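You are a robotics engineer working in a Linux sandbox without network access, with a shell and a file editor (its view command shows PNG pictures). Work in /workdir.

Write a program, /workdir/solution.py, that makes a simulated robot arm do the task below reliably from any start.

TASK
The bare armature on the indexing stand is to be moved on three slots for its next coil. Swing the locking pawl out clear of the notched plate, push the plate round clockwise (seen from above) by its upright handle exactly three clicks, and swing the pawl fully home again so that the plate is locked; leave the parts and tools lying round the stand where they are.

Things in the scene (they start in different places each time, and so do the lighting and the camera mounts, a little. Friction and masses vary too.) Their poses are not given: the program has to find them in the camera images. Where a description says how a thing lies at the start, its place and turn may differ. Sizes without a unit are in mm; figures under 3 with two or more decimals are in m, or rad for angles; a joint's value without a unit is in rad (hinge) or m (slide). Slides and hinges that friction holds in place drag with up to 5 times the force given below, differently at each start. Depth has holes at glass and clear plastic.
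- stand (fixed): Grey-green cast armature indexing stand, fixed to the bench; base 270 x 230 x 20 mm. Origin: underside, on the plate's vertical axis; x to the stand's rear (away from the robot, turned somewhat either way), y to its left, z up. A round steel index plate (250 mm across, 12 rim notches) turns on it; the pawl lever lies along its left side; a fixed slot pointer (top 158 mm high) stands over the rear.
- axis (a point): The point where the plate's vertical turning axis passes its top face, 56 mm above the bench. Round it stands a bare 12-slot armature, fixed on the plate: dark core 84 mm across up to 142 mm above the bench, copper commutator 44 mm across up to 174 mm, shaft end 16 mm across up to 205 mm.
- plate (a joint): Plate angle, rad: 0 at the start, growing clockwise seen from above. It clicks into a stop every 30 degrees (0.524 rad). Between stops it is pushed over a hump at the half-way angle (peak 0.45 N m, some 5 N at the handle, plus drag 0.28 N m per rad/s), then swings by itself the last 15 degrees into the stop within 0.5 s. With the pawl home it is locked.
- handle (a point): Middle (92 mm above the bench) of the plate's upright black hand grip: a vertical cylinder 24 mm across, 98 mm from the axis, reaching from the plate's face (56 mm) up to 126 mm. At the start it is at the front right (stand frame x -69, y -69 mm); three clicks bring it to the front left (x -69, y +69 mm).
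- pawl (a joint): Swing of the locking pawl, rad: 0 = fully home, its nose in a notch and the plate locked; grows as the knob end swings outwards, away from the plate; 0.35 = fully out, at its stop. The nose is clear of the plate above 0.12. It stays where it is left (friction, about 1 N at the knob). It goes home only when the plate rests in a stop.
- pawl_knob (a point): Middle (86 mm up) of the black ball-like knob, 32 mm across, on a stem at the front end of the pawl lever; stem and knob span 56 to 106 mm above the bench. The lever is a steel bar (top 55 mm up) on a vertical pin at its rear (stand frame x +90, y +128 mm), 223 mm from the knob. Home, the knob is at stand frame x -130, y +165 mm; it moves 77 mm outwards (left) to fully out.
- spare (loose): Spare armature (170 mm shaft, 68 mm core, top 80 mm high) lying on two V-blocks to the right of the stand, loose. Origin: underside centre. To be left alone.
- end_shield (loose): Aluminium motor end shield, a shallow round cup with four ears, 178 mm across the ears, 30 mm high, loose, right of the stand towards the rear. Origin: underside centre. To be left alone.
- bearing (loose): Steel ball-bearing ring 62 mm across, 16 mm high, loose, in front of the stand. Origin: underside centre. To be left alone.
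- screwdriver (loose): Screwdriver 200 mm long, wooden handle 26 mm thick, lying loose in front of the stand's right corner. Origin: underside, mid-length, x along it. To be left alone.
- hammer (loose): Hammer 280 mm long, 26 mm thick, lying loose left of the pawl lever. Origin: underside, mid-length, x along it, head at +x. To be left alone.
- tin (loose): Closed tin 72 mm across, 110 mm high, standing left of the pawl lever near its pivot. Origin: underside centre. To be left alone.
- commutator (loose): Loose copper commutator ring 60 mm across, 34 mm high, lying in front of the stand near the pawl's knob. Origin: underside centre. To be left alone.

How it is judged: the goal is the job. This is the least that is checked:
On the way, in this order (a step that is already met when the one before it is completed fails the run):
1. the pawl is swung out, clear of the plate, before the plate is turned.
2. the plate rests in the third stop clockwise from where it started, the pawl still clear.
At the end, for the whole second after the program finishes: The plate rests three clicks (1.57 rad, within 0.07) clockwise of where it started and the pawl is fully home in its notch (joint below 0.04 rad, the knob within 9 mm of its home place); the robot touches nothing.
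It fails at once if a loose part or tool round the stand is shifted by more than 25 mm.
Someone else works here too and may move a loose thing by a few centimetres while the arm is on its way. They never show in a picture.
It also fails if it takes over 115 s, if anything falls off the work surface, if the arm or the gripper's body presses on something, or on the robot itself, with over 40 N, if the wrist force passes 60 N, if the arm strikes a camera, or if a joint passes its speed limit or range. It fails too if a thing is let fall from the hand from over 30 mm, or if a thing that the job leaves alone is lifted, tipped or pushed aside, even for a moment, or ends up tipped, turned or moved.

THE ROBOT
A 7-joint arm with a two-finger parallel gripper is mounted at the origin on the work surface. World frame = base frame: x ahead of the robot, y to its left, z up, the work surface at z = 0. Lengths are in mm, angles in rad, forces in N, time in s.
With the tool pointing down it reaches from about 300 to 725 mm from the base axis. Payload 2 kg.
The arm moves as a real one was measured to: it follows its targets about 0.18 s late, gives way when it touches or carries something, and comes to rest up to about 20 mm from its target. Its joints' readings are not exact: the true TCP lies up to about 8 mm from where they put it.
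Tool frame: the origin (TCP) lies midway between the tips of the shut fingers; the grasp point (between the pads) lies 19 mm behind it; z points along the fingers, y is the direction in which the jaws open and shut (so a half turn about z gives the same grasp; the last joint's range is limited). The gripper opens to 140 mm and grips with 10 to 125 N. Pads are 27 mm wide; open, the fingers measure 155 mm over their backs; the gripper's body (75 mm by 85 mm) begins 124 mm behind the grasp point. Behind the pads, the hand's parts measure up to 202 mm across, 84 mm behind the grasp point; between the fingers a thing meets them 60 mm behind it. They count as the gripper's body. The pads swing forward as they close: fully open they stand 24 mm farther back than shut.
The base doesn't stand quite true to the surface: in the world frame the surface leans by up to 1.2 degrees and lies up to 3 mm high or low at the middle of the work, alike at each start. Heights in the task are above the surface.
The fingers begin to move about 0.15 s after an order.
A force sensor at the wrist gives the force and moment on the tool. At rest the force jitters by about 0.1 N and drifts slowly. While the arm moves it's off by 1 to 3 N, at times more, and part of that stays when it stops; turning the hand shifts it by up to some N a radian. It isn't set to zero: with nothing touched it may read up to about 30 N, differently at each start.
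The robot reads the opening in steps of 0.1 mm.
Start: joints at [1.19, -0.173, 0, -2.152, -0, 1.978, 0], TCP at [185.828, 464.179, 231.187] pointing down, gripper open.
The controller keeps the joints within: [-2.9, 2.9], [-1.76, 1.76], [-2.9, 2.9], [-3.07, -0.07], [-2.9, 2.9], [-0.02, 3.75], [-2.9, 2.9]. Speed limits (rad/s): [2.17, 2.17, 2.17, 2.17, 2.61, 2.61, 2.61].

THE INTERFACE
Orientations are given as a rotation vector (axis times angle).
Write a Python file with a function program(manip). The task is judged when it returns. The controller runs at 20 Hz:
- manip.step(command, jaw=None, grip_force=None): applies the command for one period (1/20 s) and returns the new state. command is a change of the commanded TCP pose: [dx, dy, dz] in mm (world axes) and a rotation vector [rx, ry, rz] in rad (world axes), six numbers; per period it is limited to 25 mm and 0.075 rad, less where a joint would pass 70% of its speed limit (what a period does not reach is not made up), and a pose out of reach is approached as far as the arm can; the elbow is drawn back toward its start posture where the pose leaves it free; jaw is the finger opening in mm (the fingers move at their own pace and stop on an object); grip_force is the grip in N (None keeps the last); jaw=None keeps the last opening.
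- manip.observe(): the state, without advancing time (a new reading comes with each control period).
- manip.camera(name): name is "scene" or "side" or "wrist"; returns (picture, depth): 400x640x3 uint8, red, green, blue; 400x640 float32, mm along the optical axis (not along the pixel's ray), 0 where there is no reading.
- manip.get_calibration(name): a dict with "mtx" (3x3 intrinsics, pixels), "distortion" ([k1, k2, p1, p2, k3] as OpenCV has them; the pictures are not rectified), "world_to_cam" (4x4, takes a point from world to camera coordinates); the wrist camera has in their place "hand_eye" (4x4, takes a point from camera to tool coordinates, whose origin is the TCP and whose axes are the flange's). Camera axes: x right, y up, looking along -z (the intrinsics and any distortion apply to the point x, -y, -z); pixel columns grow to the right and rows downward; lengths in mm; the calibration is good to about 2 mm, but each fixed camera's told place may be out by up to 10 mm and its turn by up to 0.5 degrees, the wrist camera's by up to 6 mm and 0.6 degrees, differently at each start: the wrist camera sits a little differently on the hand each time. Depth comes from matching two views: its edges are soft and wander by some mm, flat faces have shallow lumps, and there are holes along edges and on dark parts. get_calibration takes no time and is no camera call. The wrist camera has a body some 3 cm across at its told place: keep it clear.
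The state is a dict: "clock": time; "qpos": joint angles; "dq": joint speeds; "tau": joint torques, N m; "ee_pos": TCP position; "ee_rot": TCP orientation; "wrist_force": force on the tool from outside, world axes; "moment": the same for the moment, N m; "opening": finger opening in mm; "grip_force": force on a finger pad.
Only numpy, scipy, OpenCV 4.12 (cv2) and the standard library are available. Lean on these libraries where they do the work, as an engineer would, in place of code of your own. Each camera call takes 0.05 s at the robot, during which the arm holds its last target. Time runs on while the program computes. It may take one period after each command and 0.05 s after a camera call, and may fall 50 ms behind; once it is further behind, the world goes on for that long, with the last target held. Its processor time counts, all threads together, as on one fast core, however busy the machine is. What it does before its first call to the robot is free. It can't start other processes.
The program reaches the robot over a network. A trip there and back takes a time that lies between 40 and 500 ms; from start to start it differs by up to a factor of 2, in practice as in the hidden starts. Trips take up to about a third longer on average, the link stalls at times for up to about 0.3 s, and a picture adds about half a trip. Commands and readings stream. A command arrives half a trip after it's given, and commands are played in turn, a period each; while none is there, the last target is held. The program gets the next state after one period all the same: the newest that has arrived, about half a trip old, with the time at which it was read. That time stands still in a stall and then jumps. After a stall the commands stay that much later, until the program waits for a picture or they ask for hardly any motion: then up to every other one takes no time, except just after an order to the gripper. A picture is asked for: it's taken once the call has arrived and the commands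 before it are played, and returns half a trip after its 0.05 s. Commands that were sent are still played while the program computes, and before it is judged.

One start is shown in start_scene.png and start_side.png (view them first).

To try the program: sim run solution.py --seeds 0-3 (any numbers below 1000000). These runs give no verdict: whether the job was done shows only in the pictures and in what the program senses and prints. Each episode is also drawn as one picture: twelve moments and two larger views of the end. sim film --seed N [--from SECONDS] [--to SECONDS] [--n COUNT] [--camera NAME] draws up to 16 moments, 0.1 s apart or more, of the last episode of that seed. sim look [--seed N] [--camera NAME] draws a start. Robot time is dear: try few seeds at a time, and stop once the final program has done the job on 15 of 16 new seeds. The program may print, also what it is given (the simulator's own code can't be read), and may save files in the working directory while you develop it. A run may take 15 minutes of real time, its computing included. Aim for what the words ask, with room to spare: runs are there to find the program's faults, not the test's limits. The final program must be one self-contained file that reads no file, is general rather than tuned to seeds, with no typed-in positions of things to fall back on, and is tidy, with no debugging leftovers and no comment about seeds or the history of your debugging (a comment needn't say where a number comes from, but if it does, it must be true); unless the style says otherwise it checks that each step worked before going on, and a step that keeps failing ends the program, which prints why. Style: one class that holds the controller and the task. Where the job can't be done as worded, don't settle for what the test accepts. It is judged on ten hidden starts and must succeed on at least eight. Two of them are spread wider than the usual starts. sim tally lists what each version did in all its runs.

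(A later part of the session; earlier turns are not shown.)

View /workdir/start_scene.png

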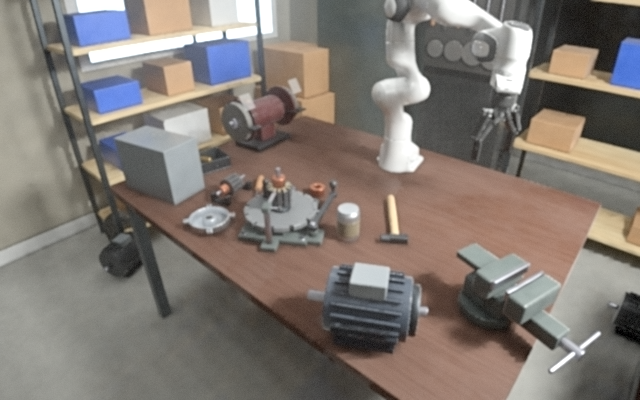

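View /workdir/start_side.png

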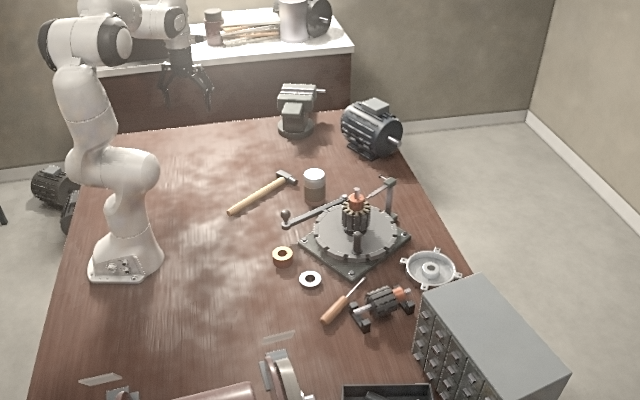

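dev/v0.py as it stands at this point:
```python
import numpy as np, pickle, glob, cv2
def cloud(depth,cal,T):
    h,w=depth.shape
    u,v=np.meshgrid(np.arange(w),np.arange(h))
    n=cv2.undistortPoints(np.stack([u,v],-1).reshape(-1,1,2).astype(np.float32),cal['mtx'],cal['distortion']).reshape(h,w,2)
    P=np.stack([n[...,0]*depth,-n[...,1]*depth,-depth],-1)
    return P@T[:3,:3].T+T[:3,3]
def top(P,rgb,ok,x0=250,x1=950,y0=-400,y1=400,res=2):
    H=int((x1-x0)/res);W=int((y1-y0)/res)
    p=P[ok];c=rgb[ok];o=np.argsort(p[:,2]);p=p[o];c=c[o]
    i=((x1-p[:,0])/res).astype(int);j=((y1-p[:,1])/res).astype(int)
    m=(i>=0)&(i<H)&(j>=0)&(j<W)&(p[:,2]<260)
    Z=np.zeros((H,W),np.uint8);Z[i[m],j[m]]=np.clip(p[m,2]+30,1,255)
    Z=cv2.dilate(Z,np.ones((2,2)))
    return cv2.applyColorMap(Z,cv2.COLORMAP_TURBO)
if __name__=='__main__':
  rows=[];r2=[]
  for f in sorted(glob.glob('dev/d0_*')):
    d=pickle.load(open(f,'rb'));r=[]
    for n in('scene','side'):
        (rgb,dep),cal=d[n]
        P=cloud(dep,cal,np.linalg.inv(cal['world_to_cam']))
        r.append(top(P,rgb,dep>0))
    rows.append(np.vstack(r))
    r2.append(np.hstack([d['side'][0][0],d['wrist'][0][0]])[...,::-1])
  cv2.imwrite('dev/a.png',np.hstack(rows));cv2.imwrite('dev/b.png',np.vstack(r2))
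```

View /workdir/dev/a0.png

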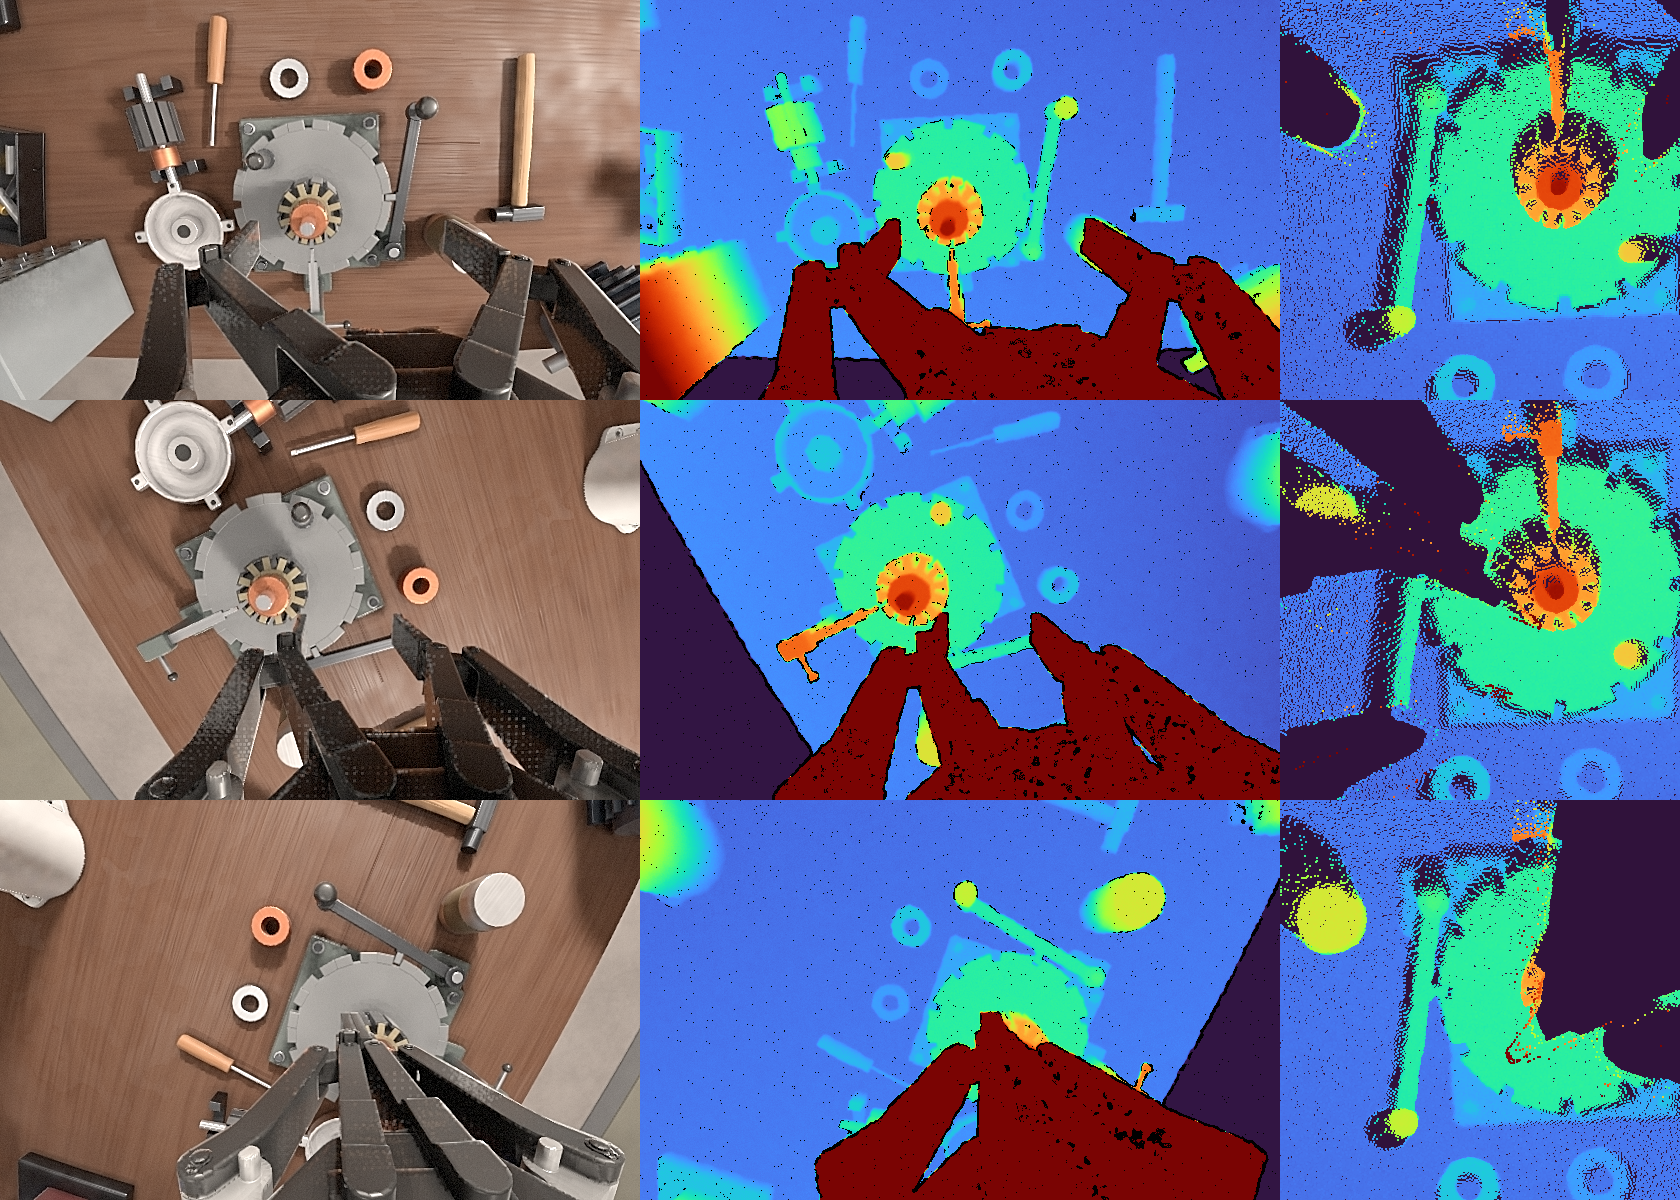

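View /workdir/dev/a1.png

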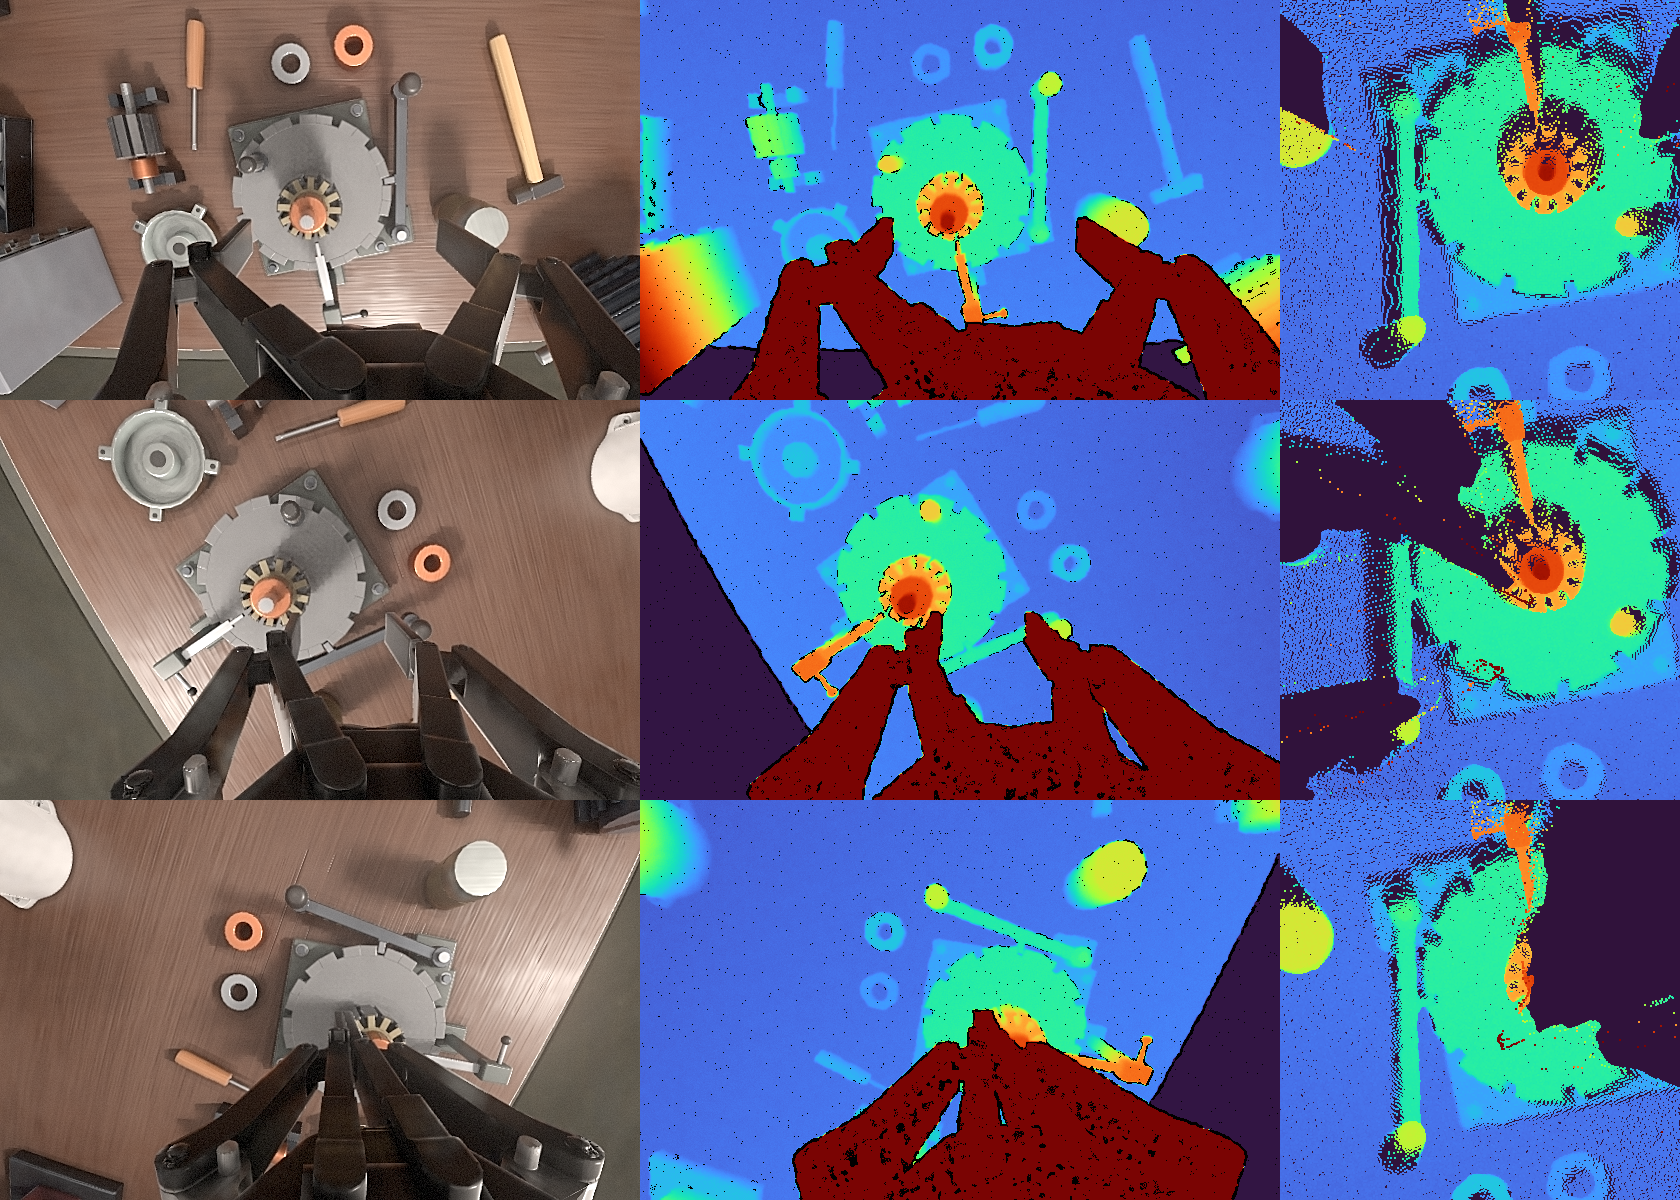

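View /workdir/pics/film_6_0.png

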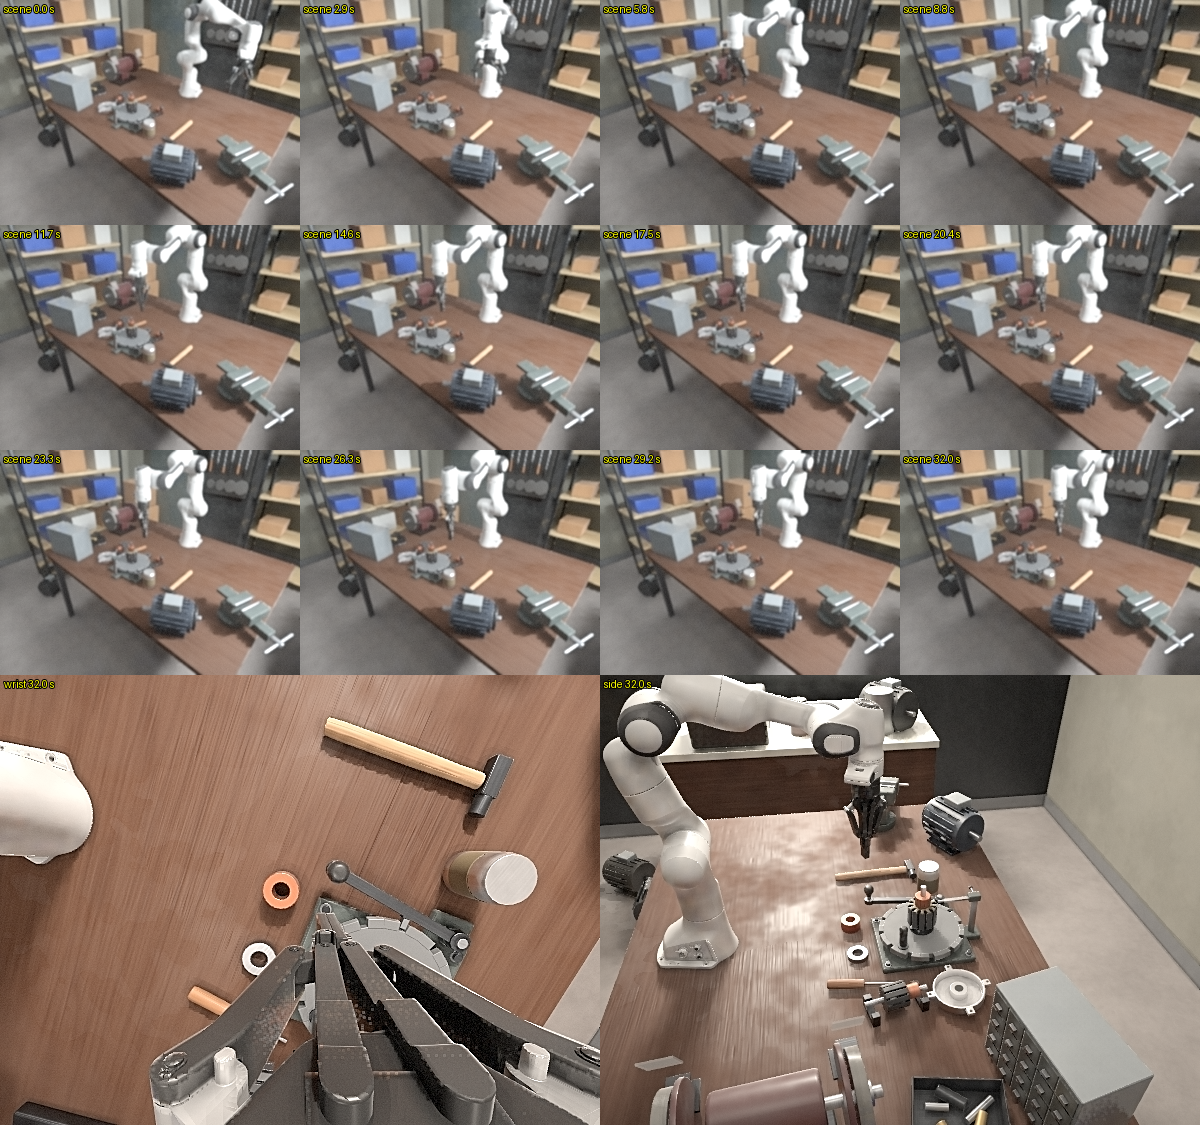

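```bash
cd /workdir; cat > dev/v2.py <<'E'
import sys;sys.path.insert(0,'dev')
from v0 import *
np.set_printoptions(precision=1,suppress=True)
items=[]
for f in sorted(glob.glob('dev/d0_*')):
    d=pickle.load(open(f,'rb'));items.append((d['wrist'][0][1],d['wrist'][1]))
for f in sorted(glob.glob('dev/d1_*')):
    d=pickle.load(open(f,'rb'));items.append((d['shots'][0][0][1],d['cal']))
rows=[]
for dep,cal in items:
    P=cloud(dep,cal,cal['hand_eye'])[dep>0]
    P=P[(P[:,2]>-110)&(P[:,2]<20)&(abs(P[:,0])<50)&(abs(P[:,1])<120)]
    im=np.zeros((260,720+300),np.uint8)
    im[np.clip((P[:,2]+110)*2,0,259).astype(int),((P[:,1]+120)*3).astype(int)]=255
    im[np.clip((P[:,2]+110)*2,0,259).astype(int),(720+(P[:,0]+50)*3).astype(int)]=255
    im[:,[150,570,720+110,720+190]]=100;im[172]=100
    rows.append(im)
    o=[]
    for sg in(-1,1):
        q=P[(P[:,2]>-65)&(P[:,2]<-35)&(P[:,1]*sg>50)]
        f=q[abs(q[:,0]-np.median(q[:,0]))<100]
        o.append((len(q),np.percentile(q[:,0],[2,10,50,90,98]),np.percentile(q[:,1]*sg,[10,30,50,90])))
    print(*o[0],'|',*o[1])
cv2.imwrite('dev/a.png',np.vstack(rows))
E
python3 dev/v2.py
```

View /workdir/dev/a.png

```text
951 [-8.3 -7.5  2.9 14.4 20. ] [70.8 71.2 71.5 74.1] | 590 [-9.5 -9.1 -0.3 12.5 18.3] [68.8 69.  69.1 72.6]
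915 [-10.7 -10.    0.2  12.   21. ] [65.6 66.  66.3 69.2] | 639 [-10.4 -10.   -0.8  11.8  16.9] [73.8 74.  74.2 77.8]
962 [-13.1 -12.2  -2.2   9.3  15.1] [70.1 70.4 70.7 73. ] | 617 [-13.7 -13.3  -3.5   9.2  13.4] [69.6 69.9 70.2 73.7]
940 [-9.8 -9.1  1.2 12.7 17.2] [71.3 71.6 71.9 73.9] | 594 [-10.   -9.5  -0.4  12.5  18.3] [68.  68.3 68.5 73. ]
961 [-10.   -9.1   1.1  12.8  18.1] [71.4 71.8 72.  74.3] | 581 [-10.   -9.5  -0.3  11.9  16.8] [67.7 68.  68.2 72.3]
911 [-10.7 -10.    0.2  11.8  17.9] [65.6 66.  66.2 69.3] | 642 [-10.2  -9.9  -0.7  11.8  17.9] [73.7 74.  74.3 78.2]
```

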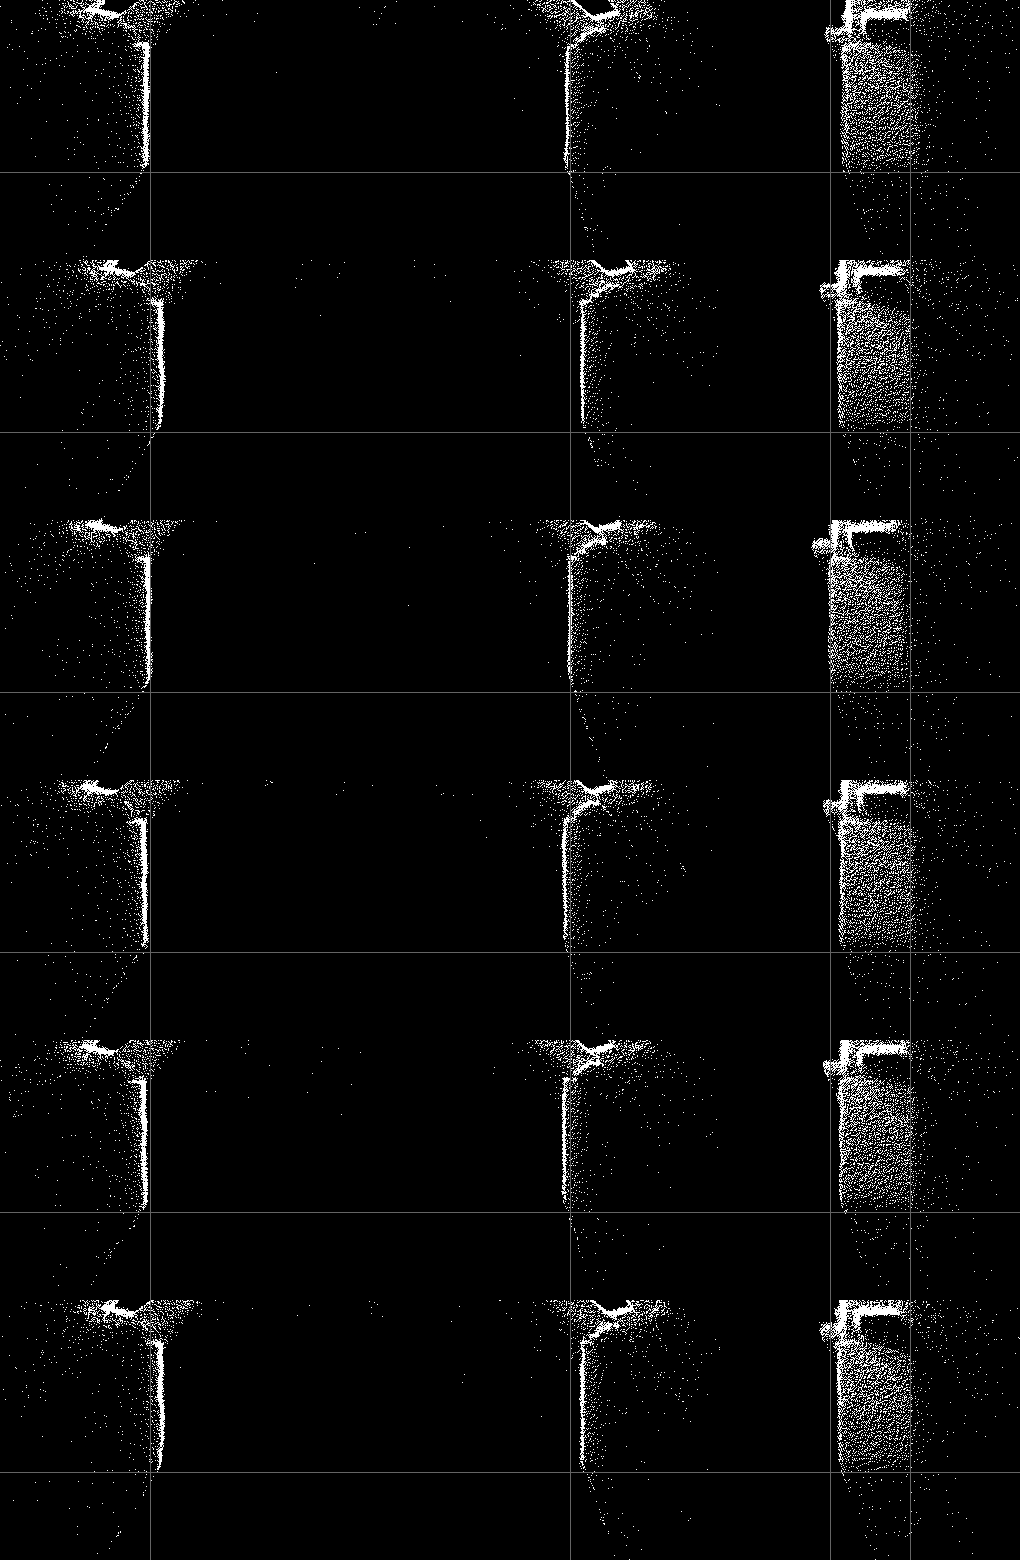

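```bash
cd /workdir; cat > solution.py <<'E'
"""Index the armature stand by three slots: pawl out, plate three clicks clockwise, pawl home.

The knob and the handle are never clamped. The half-open jaws are lowered round them and the
flat of one pad pushes, so the mechanism is free to follow its own arc and to fall into its stops.
Every step is checked with the wrist camera. Units: mm, rad, N, s.
"""
import cv2
import numpy as np
from scipy.optimize import least_squares
from scipy.spatial.transform import Rotation

# The stand, in its own frame.
PLATE_RADIUS, PLATE_TOP = 125.0, 56.0
CLICK = np.pi / 6
GOAL = 3 * CLICK
HANDLE_START = np.array([-69.0, -69.0])
HANDLE_RADIUS, HANDLE_TOP = 12.0, 126.0
PIVOT = np.array([90.0, 128.0])
KNOB_HOME = np.array([-130.0, 165.0])
KNOB_RADIUS, KNOB_TOP = 16.0, 106.0
LEVER = np.linalg.norm(KNOB_HOME - PIVOT)

# The job.
PAWL_OUT = 0.30             # swing aimed for, short of the stop at 0.35
PAWL_CLEAR = 0.20           # least swing accepted as out
PAWL_HOME = 0.018           # most swing accepted as home
PLATE_TOLERANCE = 0.06
PLATE_LEFT_TO_DETENT = 0.08  # the push ends this far before the last stop
VIEW = np.array([-15.0, 35.0, 270.0])   # TCP for looking, stand frame
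HOVER_HEIGHT = 160.0
KNOB_PUSH_HEIGHT, HANDLE_PUSH_HEIGHT = 70.0, 80.0
ATTEMPTS = 3
TIME_LIMIT, ATTEMPT_TIME = 115.0, 22.0

# The robot.
PERIOD = 0.05
OPEN, CAGE = 140.0, 76.0
PAD_HALF_WIDTH = 13.5
MAX_REACH = 690.0
TRAVEL_SPEED, LOWER_SPEED, PUSH_SPEED, SEAT_SPEED = 220.0, 70.0, 32.0, 5.0
TURN_SPEED = 0.7
LAG = 0.8                   # from giving a command to reading its full effect
STEER_GAIN = 0.7            # 1/s, on the error across a path
MAX_TRIM = 25.0
BUMP_FORCE, JAM_FORCE, SEAT_FORCE = 10.0, 22.0, 9.0
DOWN = Rotation.from_euler("x", np.pi)


class StepFailed(Exception):
    """A step of the job could not be done; the message says why."""


def clockwise(point, angle):
    c, s = np.cos(angle), np.sin(angle)
    return np.array([c * point[0] + s * point[1], c * point[1] - s * point[0]])


def clockwise_angle(start, end):
    return np.arctan2(start[1] * end[0] - start[0] * end[1], np.dot(start, end))


def handle_at(angle):
    return clockwise(HANDLE_START, angle)


def knob_at(swing):
    return PIVOT + clockwise(KNOB_HOME - PIVOT, swing)


def transform(matrix, points):
    return points @ matrix[:3, :3].T + matrix[:3, 3]


def camera_points(depth, mask, calibration):
    """Camera-frame points of the masked pixels."""
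    rows, cols = np.nonzero(mask)
    if len(rows) == 0:
        return np.empty((0, 3))
    pixels = np.stack([cols, rows], axis=1).astype(np.float32)[:, None]
    rays = cv2.undistortPoints(pixels, np.asarray(calibration["mtx"]),
                               np.asarray(calibration["distortion"]))[:, 0]
    return np.c_[rays[:, 0], -rays[:, 1], -np.ones(len(rays))] * depth[rows, cols, None]


def fit_bench(points):
    """Slopes and offset (a, b, c) of the bench plane z = a x + b y + c."""
    points = points[np.abs(points[:, 2]) < 45][::5]
    if len(points) < 500:
        raise StepFailed("the bench is not in view")
    design = np.c_[points[:, :2], np.ones(len(points))]
    plane = np.array([0.0, 0.0, np.median(points[:, 2])])
    for band in (20, 10, 6, 4):
        near = np.abs(design @ plane - points[:, 2]) < band
        plane = np.linalg.lstsq(design[near], points[near, 2], rcond=None)[0]
    return plane


def find_stand_roughly(points):
    """World x, y at which the heights best match a plate with an armature in its middle."""
    cell, span = 5.0, [[200, 1000], [-500, 500]]
    points = points[(np.abs(points[:, 0] - 600) < 400) & (np.abs(points[:, 1]) < 500)]
    height = points[:, 2] - np.c_[points[:, :2], np.ones(len(points))] @ fit_bench(points)
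    ticks = np.arange(-25, 26) * cell
    radius = np.hypot(*np.meshgrid(ticks, ticks))

    def share(low, high, inner, outer):
        chosen = points[(height > low) & (height < high)]
        seen = np.histogram2d(chosen[:, 0], chosen[:, 1], [160, 200], span)[0] > 0
        ring = ((radius >= inner) & (radius < outer)).astype(np.float32)
        return cv2.filter2D(seen.astype(np.float32), -1, ring / ring.sum(),
                            borderType=cv2.BORDER_CONSTANT)

    score = (share(42, 70, 50, 122) + 0.5 * share(120, 210, 0, 40)
             - share(-40, 35, 0, 120) - share(90, 260, 55, 122))
    if score.max() < 0.5:
        raise StepFailed("the stand was not found in the fixed cameras")
    index = np.array(np.unravel_index(score.argmax(), score.shape))
    return np.array(span)[:, 0] + cell * (index + 0.5)


def fit_plate_centre(points):
    """Centre of the plate's rim, from bench-level points whose origin is near the axis."""
    armature = points[(np.abs(points[:, 2] - 185) < 22) & (np.hypot(*points[:, :2].T) < 70)]
    if len(armature) < 100:
        raise StepFailed("the armature is not in view")
    centre = np.median(armature[:, :2], axis=0)
    face = points[np.abs(points[:, 2] - PLATE_TOP) < 7, :2] - centre
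    face = face[np.hypot(*face.T) < PLATE_RADIUS + 12]
    sector = np.round(np.degrees(np.arctan2(face[:, 1], face[:, 0])) / 3).astype(int)
    outermost_first = np.argsort(-np.hypot(*face.T))
    rim = face[outermost_first[np.unique(sector[outermost_first], return_index=True)[1]]]
    fit = least_squares(lambda c: np.hypot(*(rim - c[:2]).T) - c[2], [0, 0, PLATE_RADIUS],
                        loss="cauchy", f_scale=1.5)
    if np.sum(np.abs(fit.fun) < 3) < 40 or abs(fit.x[2] - PLATE_RADIUS) > 6:
        raise StepFailed("the plate's rim was not found")
    return centre + fit.x[:2]


def find_top(points, name, top, radius, places):
    """Middle of a round grip with the given top height, lying at about one of the places."""
    cap = points[(points[:, 2] > top - 12) & (points[:, 2] < top + 8), :2]

    def around(centre):
        return cap[np.hypot(*(cap - centre).T) < radius + 6]

    found = max((around(place) for place in places), key=len)
    if len(found) < 25:
        raise StepFailed(f"the {name} was not found")
    found = around(np.median(found, axis=0))
    outline = cv2.moments(cv2.convexHull(found.astype(np.float32)))
    if outline["m00"] < 0.3 * np.pi * radius ** 2:
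        raise StepFailed(f"too little of the {name} is in view")
    return np.array([outline["m10"], outline["m01"]]) / outline["m00"]


class ArmatureIndexer:
    """The arm's controller and the indexing job."""

    def __init__(self, manip):
        self.manip = manip
        self.state = manip.observe()
        self.wrist = manip.get_calibration("wrist")
        self.hand_eye = np.array(self.wrist["hand_eye"], dtype=float)
        self.position = np.array(self.state["ee_pos"], dtype=float)     # wanted TCP, world
        self.rotation = Rotation.from_rotvec(self.state["ee_rot"])
        self.sent = self.position.copy()    # commanded TCP: the wanted one plus the trim
        self.trim = np.zeros(3)             # makes up for the arm resting beside its target
        self.jaw = OPEN
        self.force_zero = np.zeros(3)
        self.stand = np.eye(4)              # stand frame to world
        self.plate = 0.0                    # joint values as last seen
        self.pawl = 0.0

    # ---- Motion. A pose is (x, y, z, yaw) in the stand frame, with the tool pointing down.

    def command(self, position, rotation):
        move = position + self.trim - self.sent
        turn = (rotation * self.rotation.inv()).as_rotvec()
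        self.state = self.manip.step(np.r_[move, turn], jaw=self.jaw)
        self.sent = self.sent + move
        self.position, self.rotation = position, rotation

    def hold(self, seconds):
        for _ in range(round(seconds / PERIOD)):
            self.command(self.position, self.rotation)

    def to_world(self, pose):
        attitude = Rotation.from_matrix(self.stand[:3, :3]) * Rotation.from_euler("z", pose[3])
        return transform(self.stand, np.asarray(pose[:3], dtype=float)), attitude * DOWN

    def tool_force(self):
        """Wrist force in tool axes, in which most of the sensor's offset is constant."""
        return Rotation.from_rotvec(self.state["ee_rot"]).inv().apply(self.state["wrist_force"])

    def zero_force(self):
        self.force_zero = self.tool_force()

    def contact_force(self):
        return np.linalg.norm(self.tool_force() - self.force_zero)

    def wait_for_rest(self):
        self.hold(LAG)
        for _ in range(30):
            if np.abs(self.state["dq"]).max() < 0.012:
                break
            self.hold(PERIOD)

    def add_trim(self, change):
        self.trim = np.clip(self.trim + change, -MAX_TRIM, MAX_TRIM)

    def settle(self, tolerance=2.0):
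        """Trim the command until the TCP rests where it is wanted."""
        self.wait_for_rest()
        for _ in range(3):
            error = self.position - self.state["ee_pos"]
            if np.linalg.norm(error) < tolerance:
                return
            for _ in range(4):
                self.add_trim(error / 4)
                self.hold(PERIOD)
            self.wait_for_rest()
        if np.linalg.norm(self.position - self.state["ee_pos"]) > 8:
            raise StepFailed("the arm does not reach its place")

    def follow(self, path, duration, force_limit=np.inf, steer=False):
        """Run along path(0..1), which gives world poses. False if the force limit cut it short."""
        steps = max(int(np.ceil(duration / PERIOD)), 4)
        ramp = np.arange(1, steps + 1)
        pace = np.minimum(np.minimum(ramp, ramp[::-1]), 8)
        poses = [path(u) for u in np.cumsum(pace) / pace.sum()]
        track = np.array([position for position, _ in poses])
        tangents = np.gradient(track, axis=0)
        for position, rotation in poses:
            clock = self.state["clock"]
            self.command(position, rotation)
            if self.contact_force() > force_limit:
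                return False
            if steer and self.state["clock"] > clock:
                errors = track - self.state["ee_pos"]
                nearest = np.linalg.norm(errors, axis=1).argmin()
                along = tangents[nearest] / np.linalg.norm(tangents[nearest])
                across = errors[nearest] - along * (errors[nearest] @ along)
                self.add_trim(STEER_GAIN * PERIOD * across)
        return True

    def move(self, pose, speed=TRAVEL_SPEED, force_limit=np.inf, steer=False):
        """Straight move to a pose. False if the force limit cut it short."""
        start, attitude = self.position, self.rotation
        end, end_attitude = self.to_world(pose)
        turn = (end_attitude * attitude.inv()).as_rotvec()
        duration = max(np.linalg.norm(end - start) / speed, np.linalg.norm(turn) / TURN_SPEED)
        return self.follow(
            lambda u: (start + u * (end - start), Rotation.from_rotvec(u * turn) * attitude),
            duration + 0.35, force_limit, steer)

    def current_pose(self, position=None):
        position = self.position if position is None else position
        x_axis = self.stand[:3, :3].T @ self.rotation.apply([1.0, 0.0, 0.0])
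        return np.r_[transform(np.linalg.inv(self.stand), position),
                     np.arctan2(x_axis[1], x_axis[0])]

    def move_to_height(self, height, speed=TRAVEL_SPEED, **guards):
        pose = self.current_pose()
        pose[2] = height
        return self.move(pose, speed, **guards)

    # ---- Seeing.

    def wrist_points(self):
        """Tool-frame points of the hand and of the scene, the latter without its soft edges."""
        depth = self.manip.camera("wrist")[1]
        self.hold(PERIOD)
        hand = (depth > 0) & (depth < 235)
        kernel = np.ones((3, 3), np.uint8)
        step = cv2.dilate(depth, kernel) - cv2.erode(np.where(depth > 0, depth, 1e4), kernel)
        beside_hand = cv2.dilate(hand.astype(np.uint8), kernel, iterations=3) > 0
        scene = (depth > 0) & (step < 14) & ~beside_hand
        return [transform(self.hand_eye, camera_points(depth, mask, self.wrist))
                for mask in (hand, scene)]

    def calibrate_on_pads(self):
        """Shift the wrist camera's told place so that the open pads are seen where they are."""
        hand = self.wrist_points()[0]
        hand = hand[(np.abs(hand[:, 2] + 50) < 15) & (np.abs(hand[:, 0]) < 30)]
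        pads = [hand[np.abs(hand[:, 1] - side * OPEN / 2) < 18] for side in (-1, 1)]
        if min(len(pad) for pad in pads) < 100:
            print("pads not seen; using the wrist camera's told place")
            return
        near_edge = np.mean([np.percentile(pad[:, 0], 10) for pad in pads])
        middle = np.mean([np.median(pad[:, 1]) for pad in pads])
        self.hand_eye[:2, 3] -= np.clip([near_edge + PAD_HALF_WIDTH, middle], -8, 8)

    def locate_roughly(self):
        clouds = []
        for name in ("side", "scene"):
            calibration = self.manip.get_calibration(name)
            depth = self.manip.camera(name)[1]
            clouds.append(transform(np.linalg.inv(calibration["world_to_cam"]),
                                    camera_points(depth, depth > 0, calibration)))
            try:
                self.stand[:2, 3] = find_stand_roughly(np.vstack(clouds))
                return
            except StepFailed as failure:
                reason = failure
        raise reason

    def stand_points(self):
        """Take a wrist picture, refit the bench and the axis, return stand-frame points."""
        scene = self.wrist_points()[1]
        world = Rotation.from_rotvec(self.state["ee_rot"]).apply(scene) + self.state["ee_pos"]
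        local = transform(np.linalg.inv(self.stand), world)
        near = np.hypot(*local[:, :2].T) < 380
        a, b, c = fit_bench(local[near])
        level = np.eye(4)
        level[:3, :3] = Rotation.from_rotvec([b, -a, 0.0]).as_matrix()
        level[2, 3] = c
        local = transform(np.linalg.inv(level), local[near])
        centre = np.eye(4)
        centre[:2, 3] = fit_plate_centre(local)
        self.stand = self.stand @ level @ centre
        return local - centre[:3, 3]

    @staticmethod
    def find_handle(points):
        places = [handle_at(angle) for angle in np.arange(-1.6, 2.7, 0.04)]
        return find_top(points, "handle", HANDLE_TOP, HANDLE_RADIUS, places)

    @staticmethod
    def find_knob(points, heading=0.0):
        places = [clockwise(knob_at(swing), heading) for swing in np.arange(-0.04, 0.38, 0.02)]
        return find_top(points, "pawl knob", KNOB_TOP, KNOB_RADIUS, places)

    def measure_heading(self):
        """Turn the stand frame to match the handle and the knob in their start places."""
        points = self.stand_points()
        heading = clockwise_angle(HANDLE_START, self.find_handle(points))
        knob = self.find_knob(points, heading)
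        if np.linalg.norm(knob - clockwise(KNOB_HOME, heading)) > 15:
            raise StepFailed("handle and knob do not lie as on a locked stand")
        heading = clockwise_angle(KNOB_HOME, knob)
        self.stand[:3, :3] = self.stand[:3, :3] @ Rotation.from_euler("z", -heading).as_matrix()

    def measure_joints(self):
        points = self.stand_points()
        self.plate = clockwise_angle(HANDLE_START, self.find_handle(points))
        self.pawl = clockwise_angle(KNOB_HOME - PIVOT, self.find_knob(points) - PIVOT)

    def look(self, measure):
        """Go above the stand and measure, from other places too if need be."""
        if self.current_pose()[2] < VIEW[2] - 15:
            self.move_to_height(VIEW[2] - 15)
        self.jaw = OPEN
        for shift in ([0, 0, 0], [20, 25, 20], [-25, -20, 20]):
            view = transform(self.stand, VIEW + shift)
            view[:2] *= min(1.0, MAX_REACH / np.hypot(*view[:2]))
            self.move(np.r_[self.current_pose(view)[:3], 0.0])
            self.wait_for_rest()
            try:
                return measure()
            except StepFailed as failure:
                reason = failure
        raise reason

    # ---- Pushing.

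    @staticmethod
    def knob_pose(swing, lead):
        """Jaws astride the knob's path, `lead` mm outwards of the knob."""
        lever = (PIVOT - knob_at(swing)) / LEVER
        outwards = np.array([-lever[1], lever[0]])
        return np.r_[knob_at(swing) + lead * outwards, KNOB_PUSH_HEIGHT,
                     np.arctan2(lever[1], lever[0])]

    @staticmethod
    def handle_pose(angle, lead):
        """Jaws astride the handle's path, `lead` mm clockwise of the handle."""
        inwards = -handle_at(angle) / np.linalg.norm(HANDLE_START)
        onwards = np.array([-inwards[1], inwards[0]])
        return np.r_[handle_at(angle) + lead * onwards, HANDLE_PUSH_HEIGHT,
                     np.arctan2(inwards[1], inwards[0])]

    def lower_round(self, pose):
        """From the view, bring the half-open jaws down round a grip. False on a bump."""
        self.jaw = CAGE
        self.move(np.r_[pose[:2], VIEW[2] - 15, pose[3]])
        self.move_to_height(HOVER_HEIGHT)
        self.settle(tolerance=3.0)
        self.zero_force()
        if not self.move(pose, LOWER_SPEED, BUMP_FORCE, steer=True):
            print("bumped into something on the way down")
            return False
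        self.hold(0.4)
        self.zero_force()
        return True

    def sweep(self, pose_at, start, end, lead, speed, force_limit):
        """Carry the pushing pad from one joint value to another. False if the force stopped it."""
        samples = np.array([pose_at(value, lead)[:2] for value in np.linspace(start, end, 10)])
        length = np.linalg.norm(np.diff(samples, axis=0), axis=1).sum()
        return self.follow(lambda u: self.to_world(pose_at(start + u * (end - start), lead)),
                           length / speed + 0.35, force_limit, steer=True)

    def back_off(self, distance):
        """Take the pad off the grip, along the jaws' line (positive: to the hand's right)."""
        away = self.position + self.rotation.apply([0.0, distance, 0.0])
        self.move(self.current_pose(away), LOWER_SPEED)
        self.hold(0.2)

    def push(self, pose_at, start, end, grip_radius):
        """Push a grip along its arc, from one joint value to another."""
        lead = np.sign(end - start) * (CAGE / 2 - grip_radius)
        if not self.lower_round(pose_at(start, 0.0)):
            return
        if not (self.move(pose_at(start, lead), PUSH_SPEED, JAM_FORCE)
                and self.sweep(pose_at, start, end, lead, PUSH_SPEED, JAM_FORCE)):
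            print("the push met too much resistance")
        else:
            self.hold(0.7)
        self.back_off(0.7 * lead)

    def swing_pawl_out(self):
        self.push(self.knob_pose, self.pawl, PAWL_OUT, KNOB_RADIUS)

    def turn_plate(self):
        end = GOAL - np.sign(GOAL - self.plate) * PLATE_LEFT_TO_DETENT
        self.push(self.handle_pose, self.plate, end, HANDLE_RADIUS)

    def swing_pawl_home(self):
        """Push the pawl most of the way, then creep on until its seat is felt."""
        lead = KNOB_RADIUS - CAGE / 2
        near = min(self.pawl, 0.03)
        if not self.lower_round(self.knob_pose(self.pawl, 0.0)):
            return
        free = self.move(self.knob_pose(self.pawl, lead), PUSH_SPEED, JAM_FORCE)
        if free and self.pawl > near:
            free = self.sweep(self.knob_pose, self.pawl, near, lead, PUSH_SPEED, JAM_FORCE)
        if free:
            self.sweep(self.knob_pose, near, -0.08, lead, SEAT_SPEED, SEAT_FORCE)
        self.back_off(0.9 * lead)

    # ---- The job.

    def pawl_is_out(self):
        return self.pawl > PAWL_CLEAR

    def plate_is_indexed(self):
        return abs(self.plate - GOAL) < PLATE_TOLERANCE

    def pawl_is_home(self):
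        return self.pawl < PAWL_HOME

    def report(self):
        return f"plate at {self.plate:.3f} rad, pawl at {self.pawl:.3f} rad"

    def achieve(self, name, action, is_done):
        """Repeat an action until the camera confirms its result."""
        for _ in range(ATTEMPTS):
            if self.state["clock"] > TIME_LIMIT - ATTEMPT_TIME:
                raise StepFailed(f"no time left to {name}: {self.report()}")
            action()
            self.look(self.measure_joints)
            print(f"{self.state['clock']:5.1f} s  {name}: {self.report()}")
            if is_done():
                return
        raise StepFailed(f"could not {name}: {self.report()}")

    def run(self):
        self.calibrate_on_pads()
        self.locate_roughly()
        self.look(self.measure_heading)
        self.look(self.measure_heading)
        self.achieve("swing the pawl out", self.swing_pawl_out, self.pawl_is_out)
        self.achieve("turn the plate", self.turn_plate, self.plate_is_indexed)
        if not self.pawl_is_out():
            raise StepFailed(f"the pawl did not stay out: {self.report()}")
        self.achieve("swing the pawl home", self.swing_pawl_home, self.pawl_is_home)
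        if not self.plate_is_indexed():
            raise StepFailed(f"the plate did not stay in its stop: {self.report()}")


def program(manip):
    try:
        ArmatureIndexer(manip).run()
        print("done: the plate is locked three clicks on")
    except StepFailed as failure:
        print(f"stopped: {failure}")
E
cat > dev/t1.py <<'E'
import sys;sys.path.insert(0,'.')
import pickle,glob,numpy as np,time
from solution import *
np.set_printoptions(precision=1,suppress=True)
class M:
    def observe(s):return s.s
    def step(s,*a,**k):return s.s
    def camera(s,n):return s.im[n]
    def get_calibration(s,n):return s.cal[n]
for f in sorted(glob.glob('dev/d0_*')):
    d=pickle.load(open(f,'rb'))
    for n in('side','scene'):
        dep=d[n][0][1];c=d[n][1]
        try:print(n,find_stand_roughly(transform(np.linalg.inv(c['world_to_cam']),camera_points(dep,dep>0,c))))
        except StepFailed as e:print(e)
for f in sorted(glob.glob('dev/d1_*')):
  d=pickle.load(open(f,'rb'))
  for calib in(0,1):
    m=M();m.cal={'wrist':d['cal']};m.im={'wrist':d['shots'][0][0]};m.s=d['shots'][0][1]
    a=ArmatureIndexer(m)
    if calib:a.calibrate_on_pads()
    print('calib',a.hand_eye[:3,3]-d['cal']['hand_eye'][:3,3])
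    for im,s in d['shots']:
        m.im={'wrist':im};m.s=s;a.stand=np.eye(4);a.stand[:2,3]=d['ax']
        try:
            t=time.time();p=a.stand_points();print(a.stand[:3,3],np.degrees(a.stand[:2,2]),'t',round(time.time()-t,2),'plate h',np.median(p[(abs(np.hypot(*p[:,:2].T)-80)<25),2]).round(1))
            a.measure_heading();p=a.stand_points();h=a.find_handle(p);k=a.find_knob(p)
            print('    ',h,k,p[np.hypot(*(p[:,:2]-h).T)<6,2].mean(),p[np.hypot(*(p[:,:2]-k).T)<6,2].mean(),transform(a.stand,np.r_[k,90]))
        except StepFailed as e:print(e)
E
python3 dev/t1.py
```

```text
side [612.5 -67.5]
scene [602.5 -67.5]
side [622.5 -62.5]
scene [632.5 -52.5]
side [667.5 -42.5]
scene [667.5 -32.5]
side [602.5 -77.5]
scene [602.5 -72.5]
calib [0. 0. 0.]
[617.3 -79.9   8.5] [-1.   0.5] t 0.07 plate h 55.8
     [-69.9 -68.6] [-129.   163.4] 125.86980493943257 94.96249032051898 [480.9  79.5  94.8]
[614.5 -76.    8.9] [-1.3  0.1] t 0.06 plate h 55.9
the pawl knob was not found
the armature is not in view
calib [-4.1  1.9  0. ]
[613.2 -81.8   8.4] [-1.   0.5] t 0.04 plate h 55.8
     [-69.9 -68.6] [-129.   163.4] 125.87237286531054 94.9792866160017 [476.7  77.7  94.7]
[614.6 -80.6   8.8] [-1.3  0.1] t 0.04 plate h 55.9
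the pawl knob was not found
the armature is not in view
calib [0. 0. 0.]
[631.3 -66.3   7.1] [-1.   0.1] t 0.04 plate h 55.9
     [-69.8 -66.8] [-128.3  162.7] 125.64587700091741 89.7446295666318 [471.4  67.6  94. ]
[633.  -60.9   7.2] [-1. -0.] t 0.05 plate h 56.0
     [-70.8 -67.7] [-130.5  165.1] 125.95143783516963 70.894035465178 [468.7  72.3  94.5]
the armature is not in view
calib [-3.5 -4.   0. ]
[627.8 -62.3   7.1] [-1.   0.1] t 0.05 plate h 55.9
     [-69.8 -66.8] [-128.3  162.7] 125.66416835745274 89.75419531089776 [467.9  71.6  94. ]
[628.  -62.7   7.3] [-1. -0.] t 0.05 plate h 56.0
     [-70.8 -67.7] [-130.5  165.1] 125.95143783517051 70.89403546517457 [463.7  70.6  94.6]
the armature is not in view
```

```bash
cd /workdir; python3 - <<'E'
s=open('solution.py').read()
s=s.replace("""        self.pawl = 0.0

""","""        self.pawl = 0.0
        self.pawl_zero = 0.0                # what the camera reads for the pawl at home

""")
s=s.replace("""        heading = clockwise_angle(KNOB_HOME, knob)
""","""        heading = clockwise_angle(KNOB_HOME, knob)
        self.pawl_zero = swing_of(clockwise(knob, -heading))
""")
s=s.replace("clockwise_angle(KNOB_HOME - PIVOT, self.find_knob(points) - PIVOT)","swing_of(self.find_knob(points)) - self.pawl_zero")
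s=s.replace("""def transform(""","""def swing_of(knob):
    return clockwise_angle(KNOB_HOME - PIVOT, knob - PIVOT)


def transform(""")
open('solution.py','w').write(s)
E
cat > dev/hook.py <<'E'

import pickle
_Base=ArmatureIndexer
class ArmatureIndexer(_Base):
    def __init__(s,m):
        super().__init__(m);s.log=[];s.shots=[];s.tag='';s.marks=[]
    def command(s,p,r):
        super().command(p,r)
        inv=np.linalg.inv(s.stand)
        s.log.append((s.state['clock'],s.tag,transform(inv,p),transform(inv,s.state['ee_pos']),s.trim.copy(),s.tool_force()-s.force_zero,s.state['qpos'],s.state['opening']))
    def wrist_points(s):
        r=super().wrist_points();s.shots.append((r[1].astype(np.float32),dict(s.state),s.stand.copy()));return r
    def run(s):
        try: super().run()
        finally:
            o=s.stand[:2,3];print('stand',o.round(0),'yaw',np.degrees(np.arctan2(s.stand[1,0],s.stand[0,0])).round(0),'pawl0',round(s.pawl_zero,3),'cal',(s.hand_eye-s.wrist['hand_eye'])[:2,3].round(1))
            pickle.dump(dict(log=s.log,shots=s.shots),open('/workdir/dev/log_%d_%d.pkl'%tuple(o),'wb'))
def _w(n):
    f=getattr(_Base,n)
    def g(s,*a,**k):
        o=s.tag;s.tag=n
        try:return f(s,*a,**k)
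        finally:s.tag=o
    setattr(ArmatureIndexer,n,g)
for n in('look','lower_round','sweep','back_off','settle'):_w(n)
E
cat solution.py dev/hook.py > dev/run.py; sim run dev/run.py --seeds 0-1
```

```text
seed 0: ran (75.56 s, 0.06 s of it while the program computed)
  peaks (forces smoothed over 0.04 s; joint_speed as a share of its limit): {'wrist_N': 10.71, 'joint_speed': 0.34}
  printed:
     30.9 s  swing the pawl out: plate at 0.029 rad, pawl at 0.224 rad
     51.7 s  turn the plate: plate at 1.565 rad, pawl at 0.215 rad
     73.8 s  swing the pawl home: plate at 1.568 rad, pawl at 0.001 rad
    stand [613. -83.] yaw 2.0 pawl0 -0.013 cal [-4.1  1.8]
    done: the plate is locked three clicks on
seed 1: ran (72.2 s)
  peaks (forces smoothed over 0.04 s; joint_speed as a share of its limit): {'wrist_N': 10.05, 'joint_speed': 0.34}
  printed:
     29.3 s  swing the pawl out: plate at 0.017 rad, pawl at 0.246 rad
     49.3 s  turn the plate: plate at 1.569 rad, pawl at 0.249 rad
     70.7 s  swing the pawl home: plate at 1.575 rad, pawl at 0.003 rad
    stand [628. -64.] yaw 12.0 pawl0 -0.006 cal [-3.3 -4. ]
    done: the plate is locked three clicks on
seed 0 drawn, picture: /workdir/pics/film_8_0.png
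seed 1 drawn, picture: /workdir/pics/film_8_1.png
2 run
```

```bash
cd /workdir; cat > dev/l.py <<'E'
import pickle,sys,numpy as np
np.set_printoptions(precision=1,suppress=True,linewidth=200,sign=' ',floatmode='fixed')
L=pickle.load(open(sys.argv[1],'rb'))['log']
for i,(t,tag,p,e,tr,f,q,o) in enumerate(L):
    if i%(6 if tag not in('look','settle','lower_round') else 20)==0:print('%5.1f %-11s'%(t,tag),p,e,'trim',tr,'F',f,round(o))
E
python3 dev/l.py dev/log_613*
```

View /workdir/pics/film_8_0.png

```text
Traceback (most recent call last):
  File "/workdir/dev/l.py", line 3, in <module>
    L=pickle.load(open(sys.argv[1],'rb'))['log']
                  ~~~~^^^^^^^^^^^^^^^^^^
FileNotFoundError: [Errno 2] No such file or directory: 'dev/log_613*'
```

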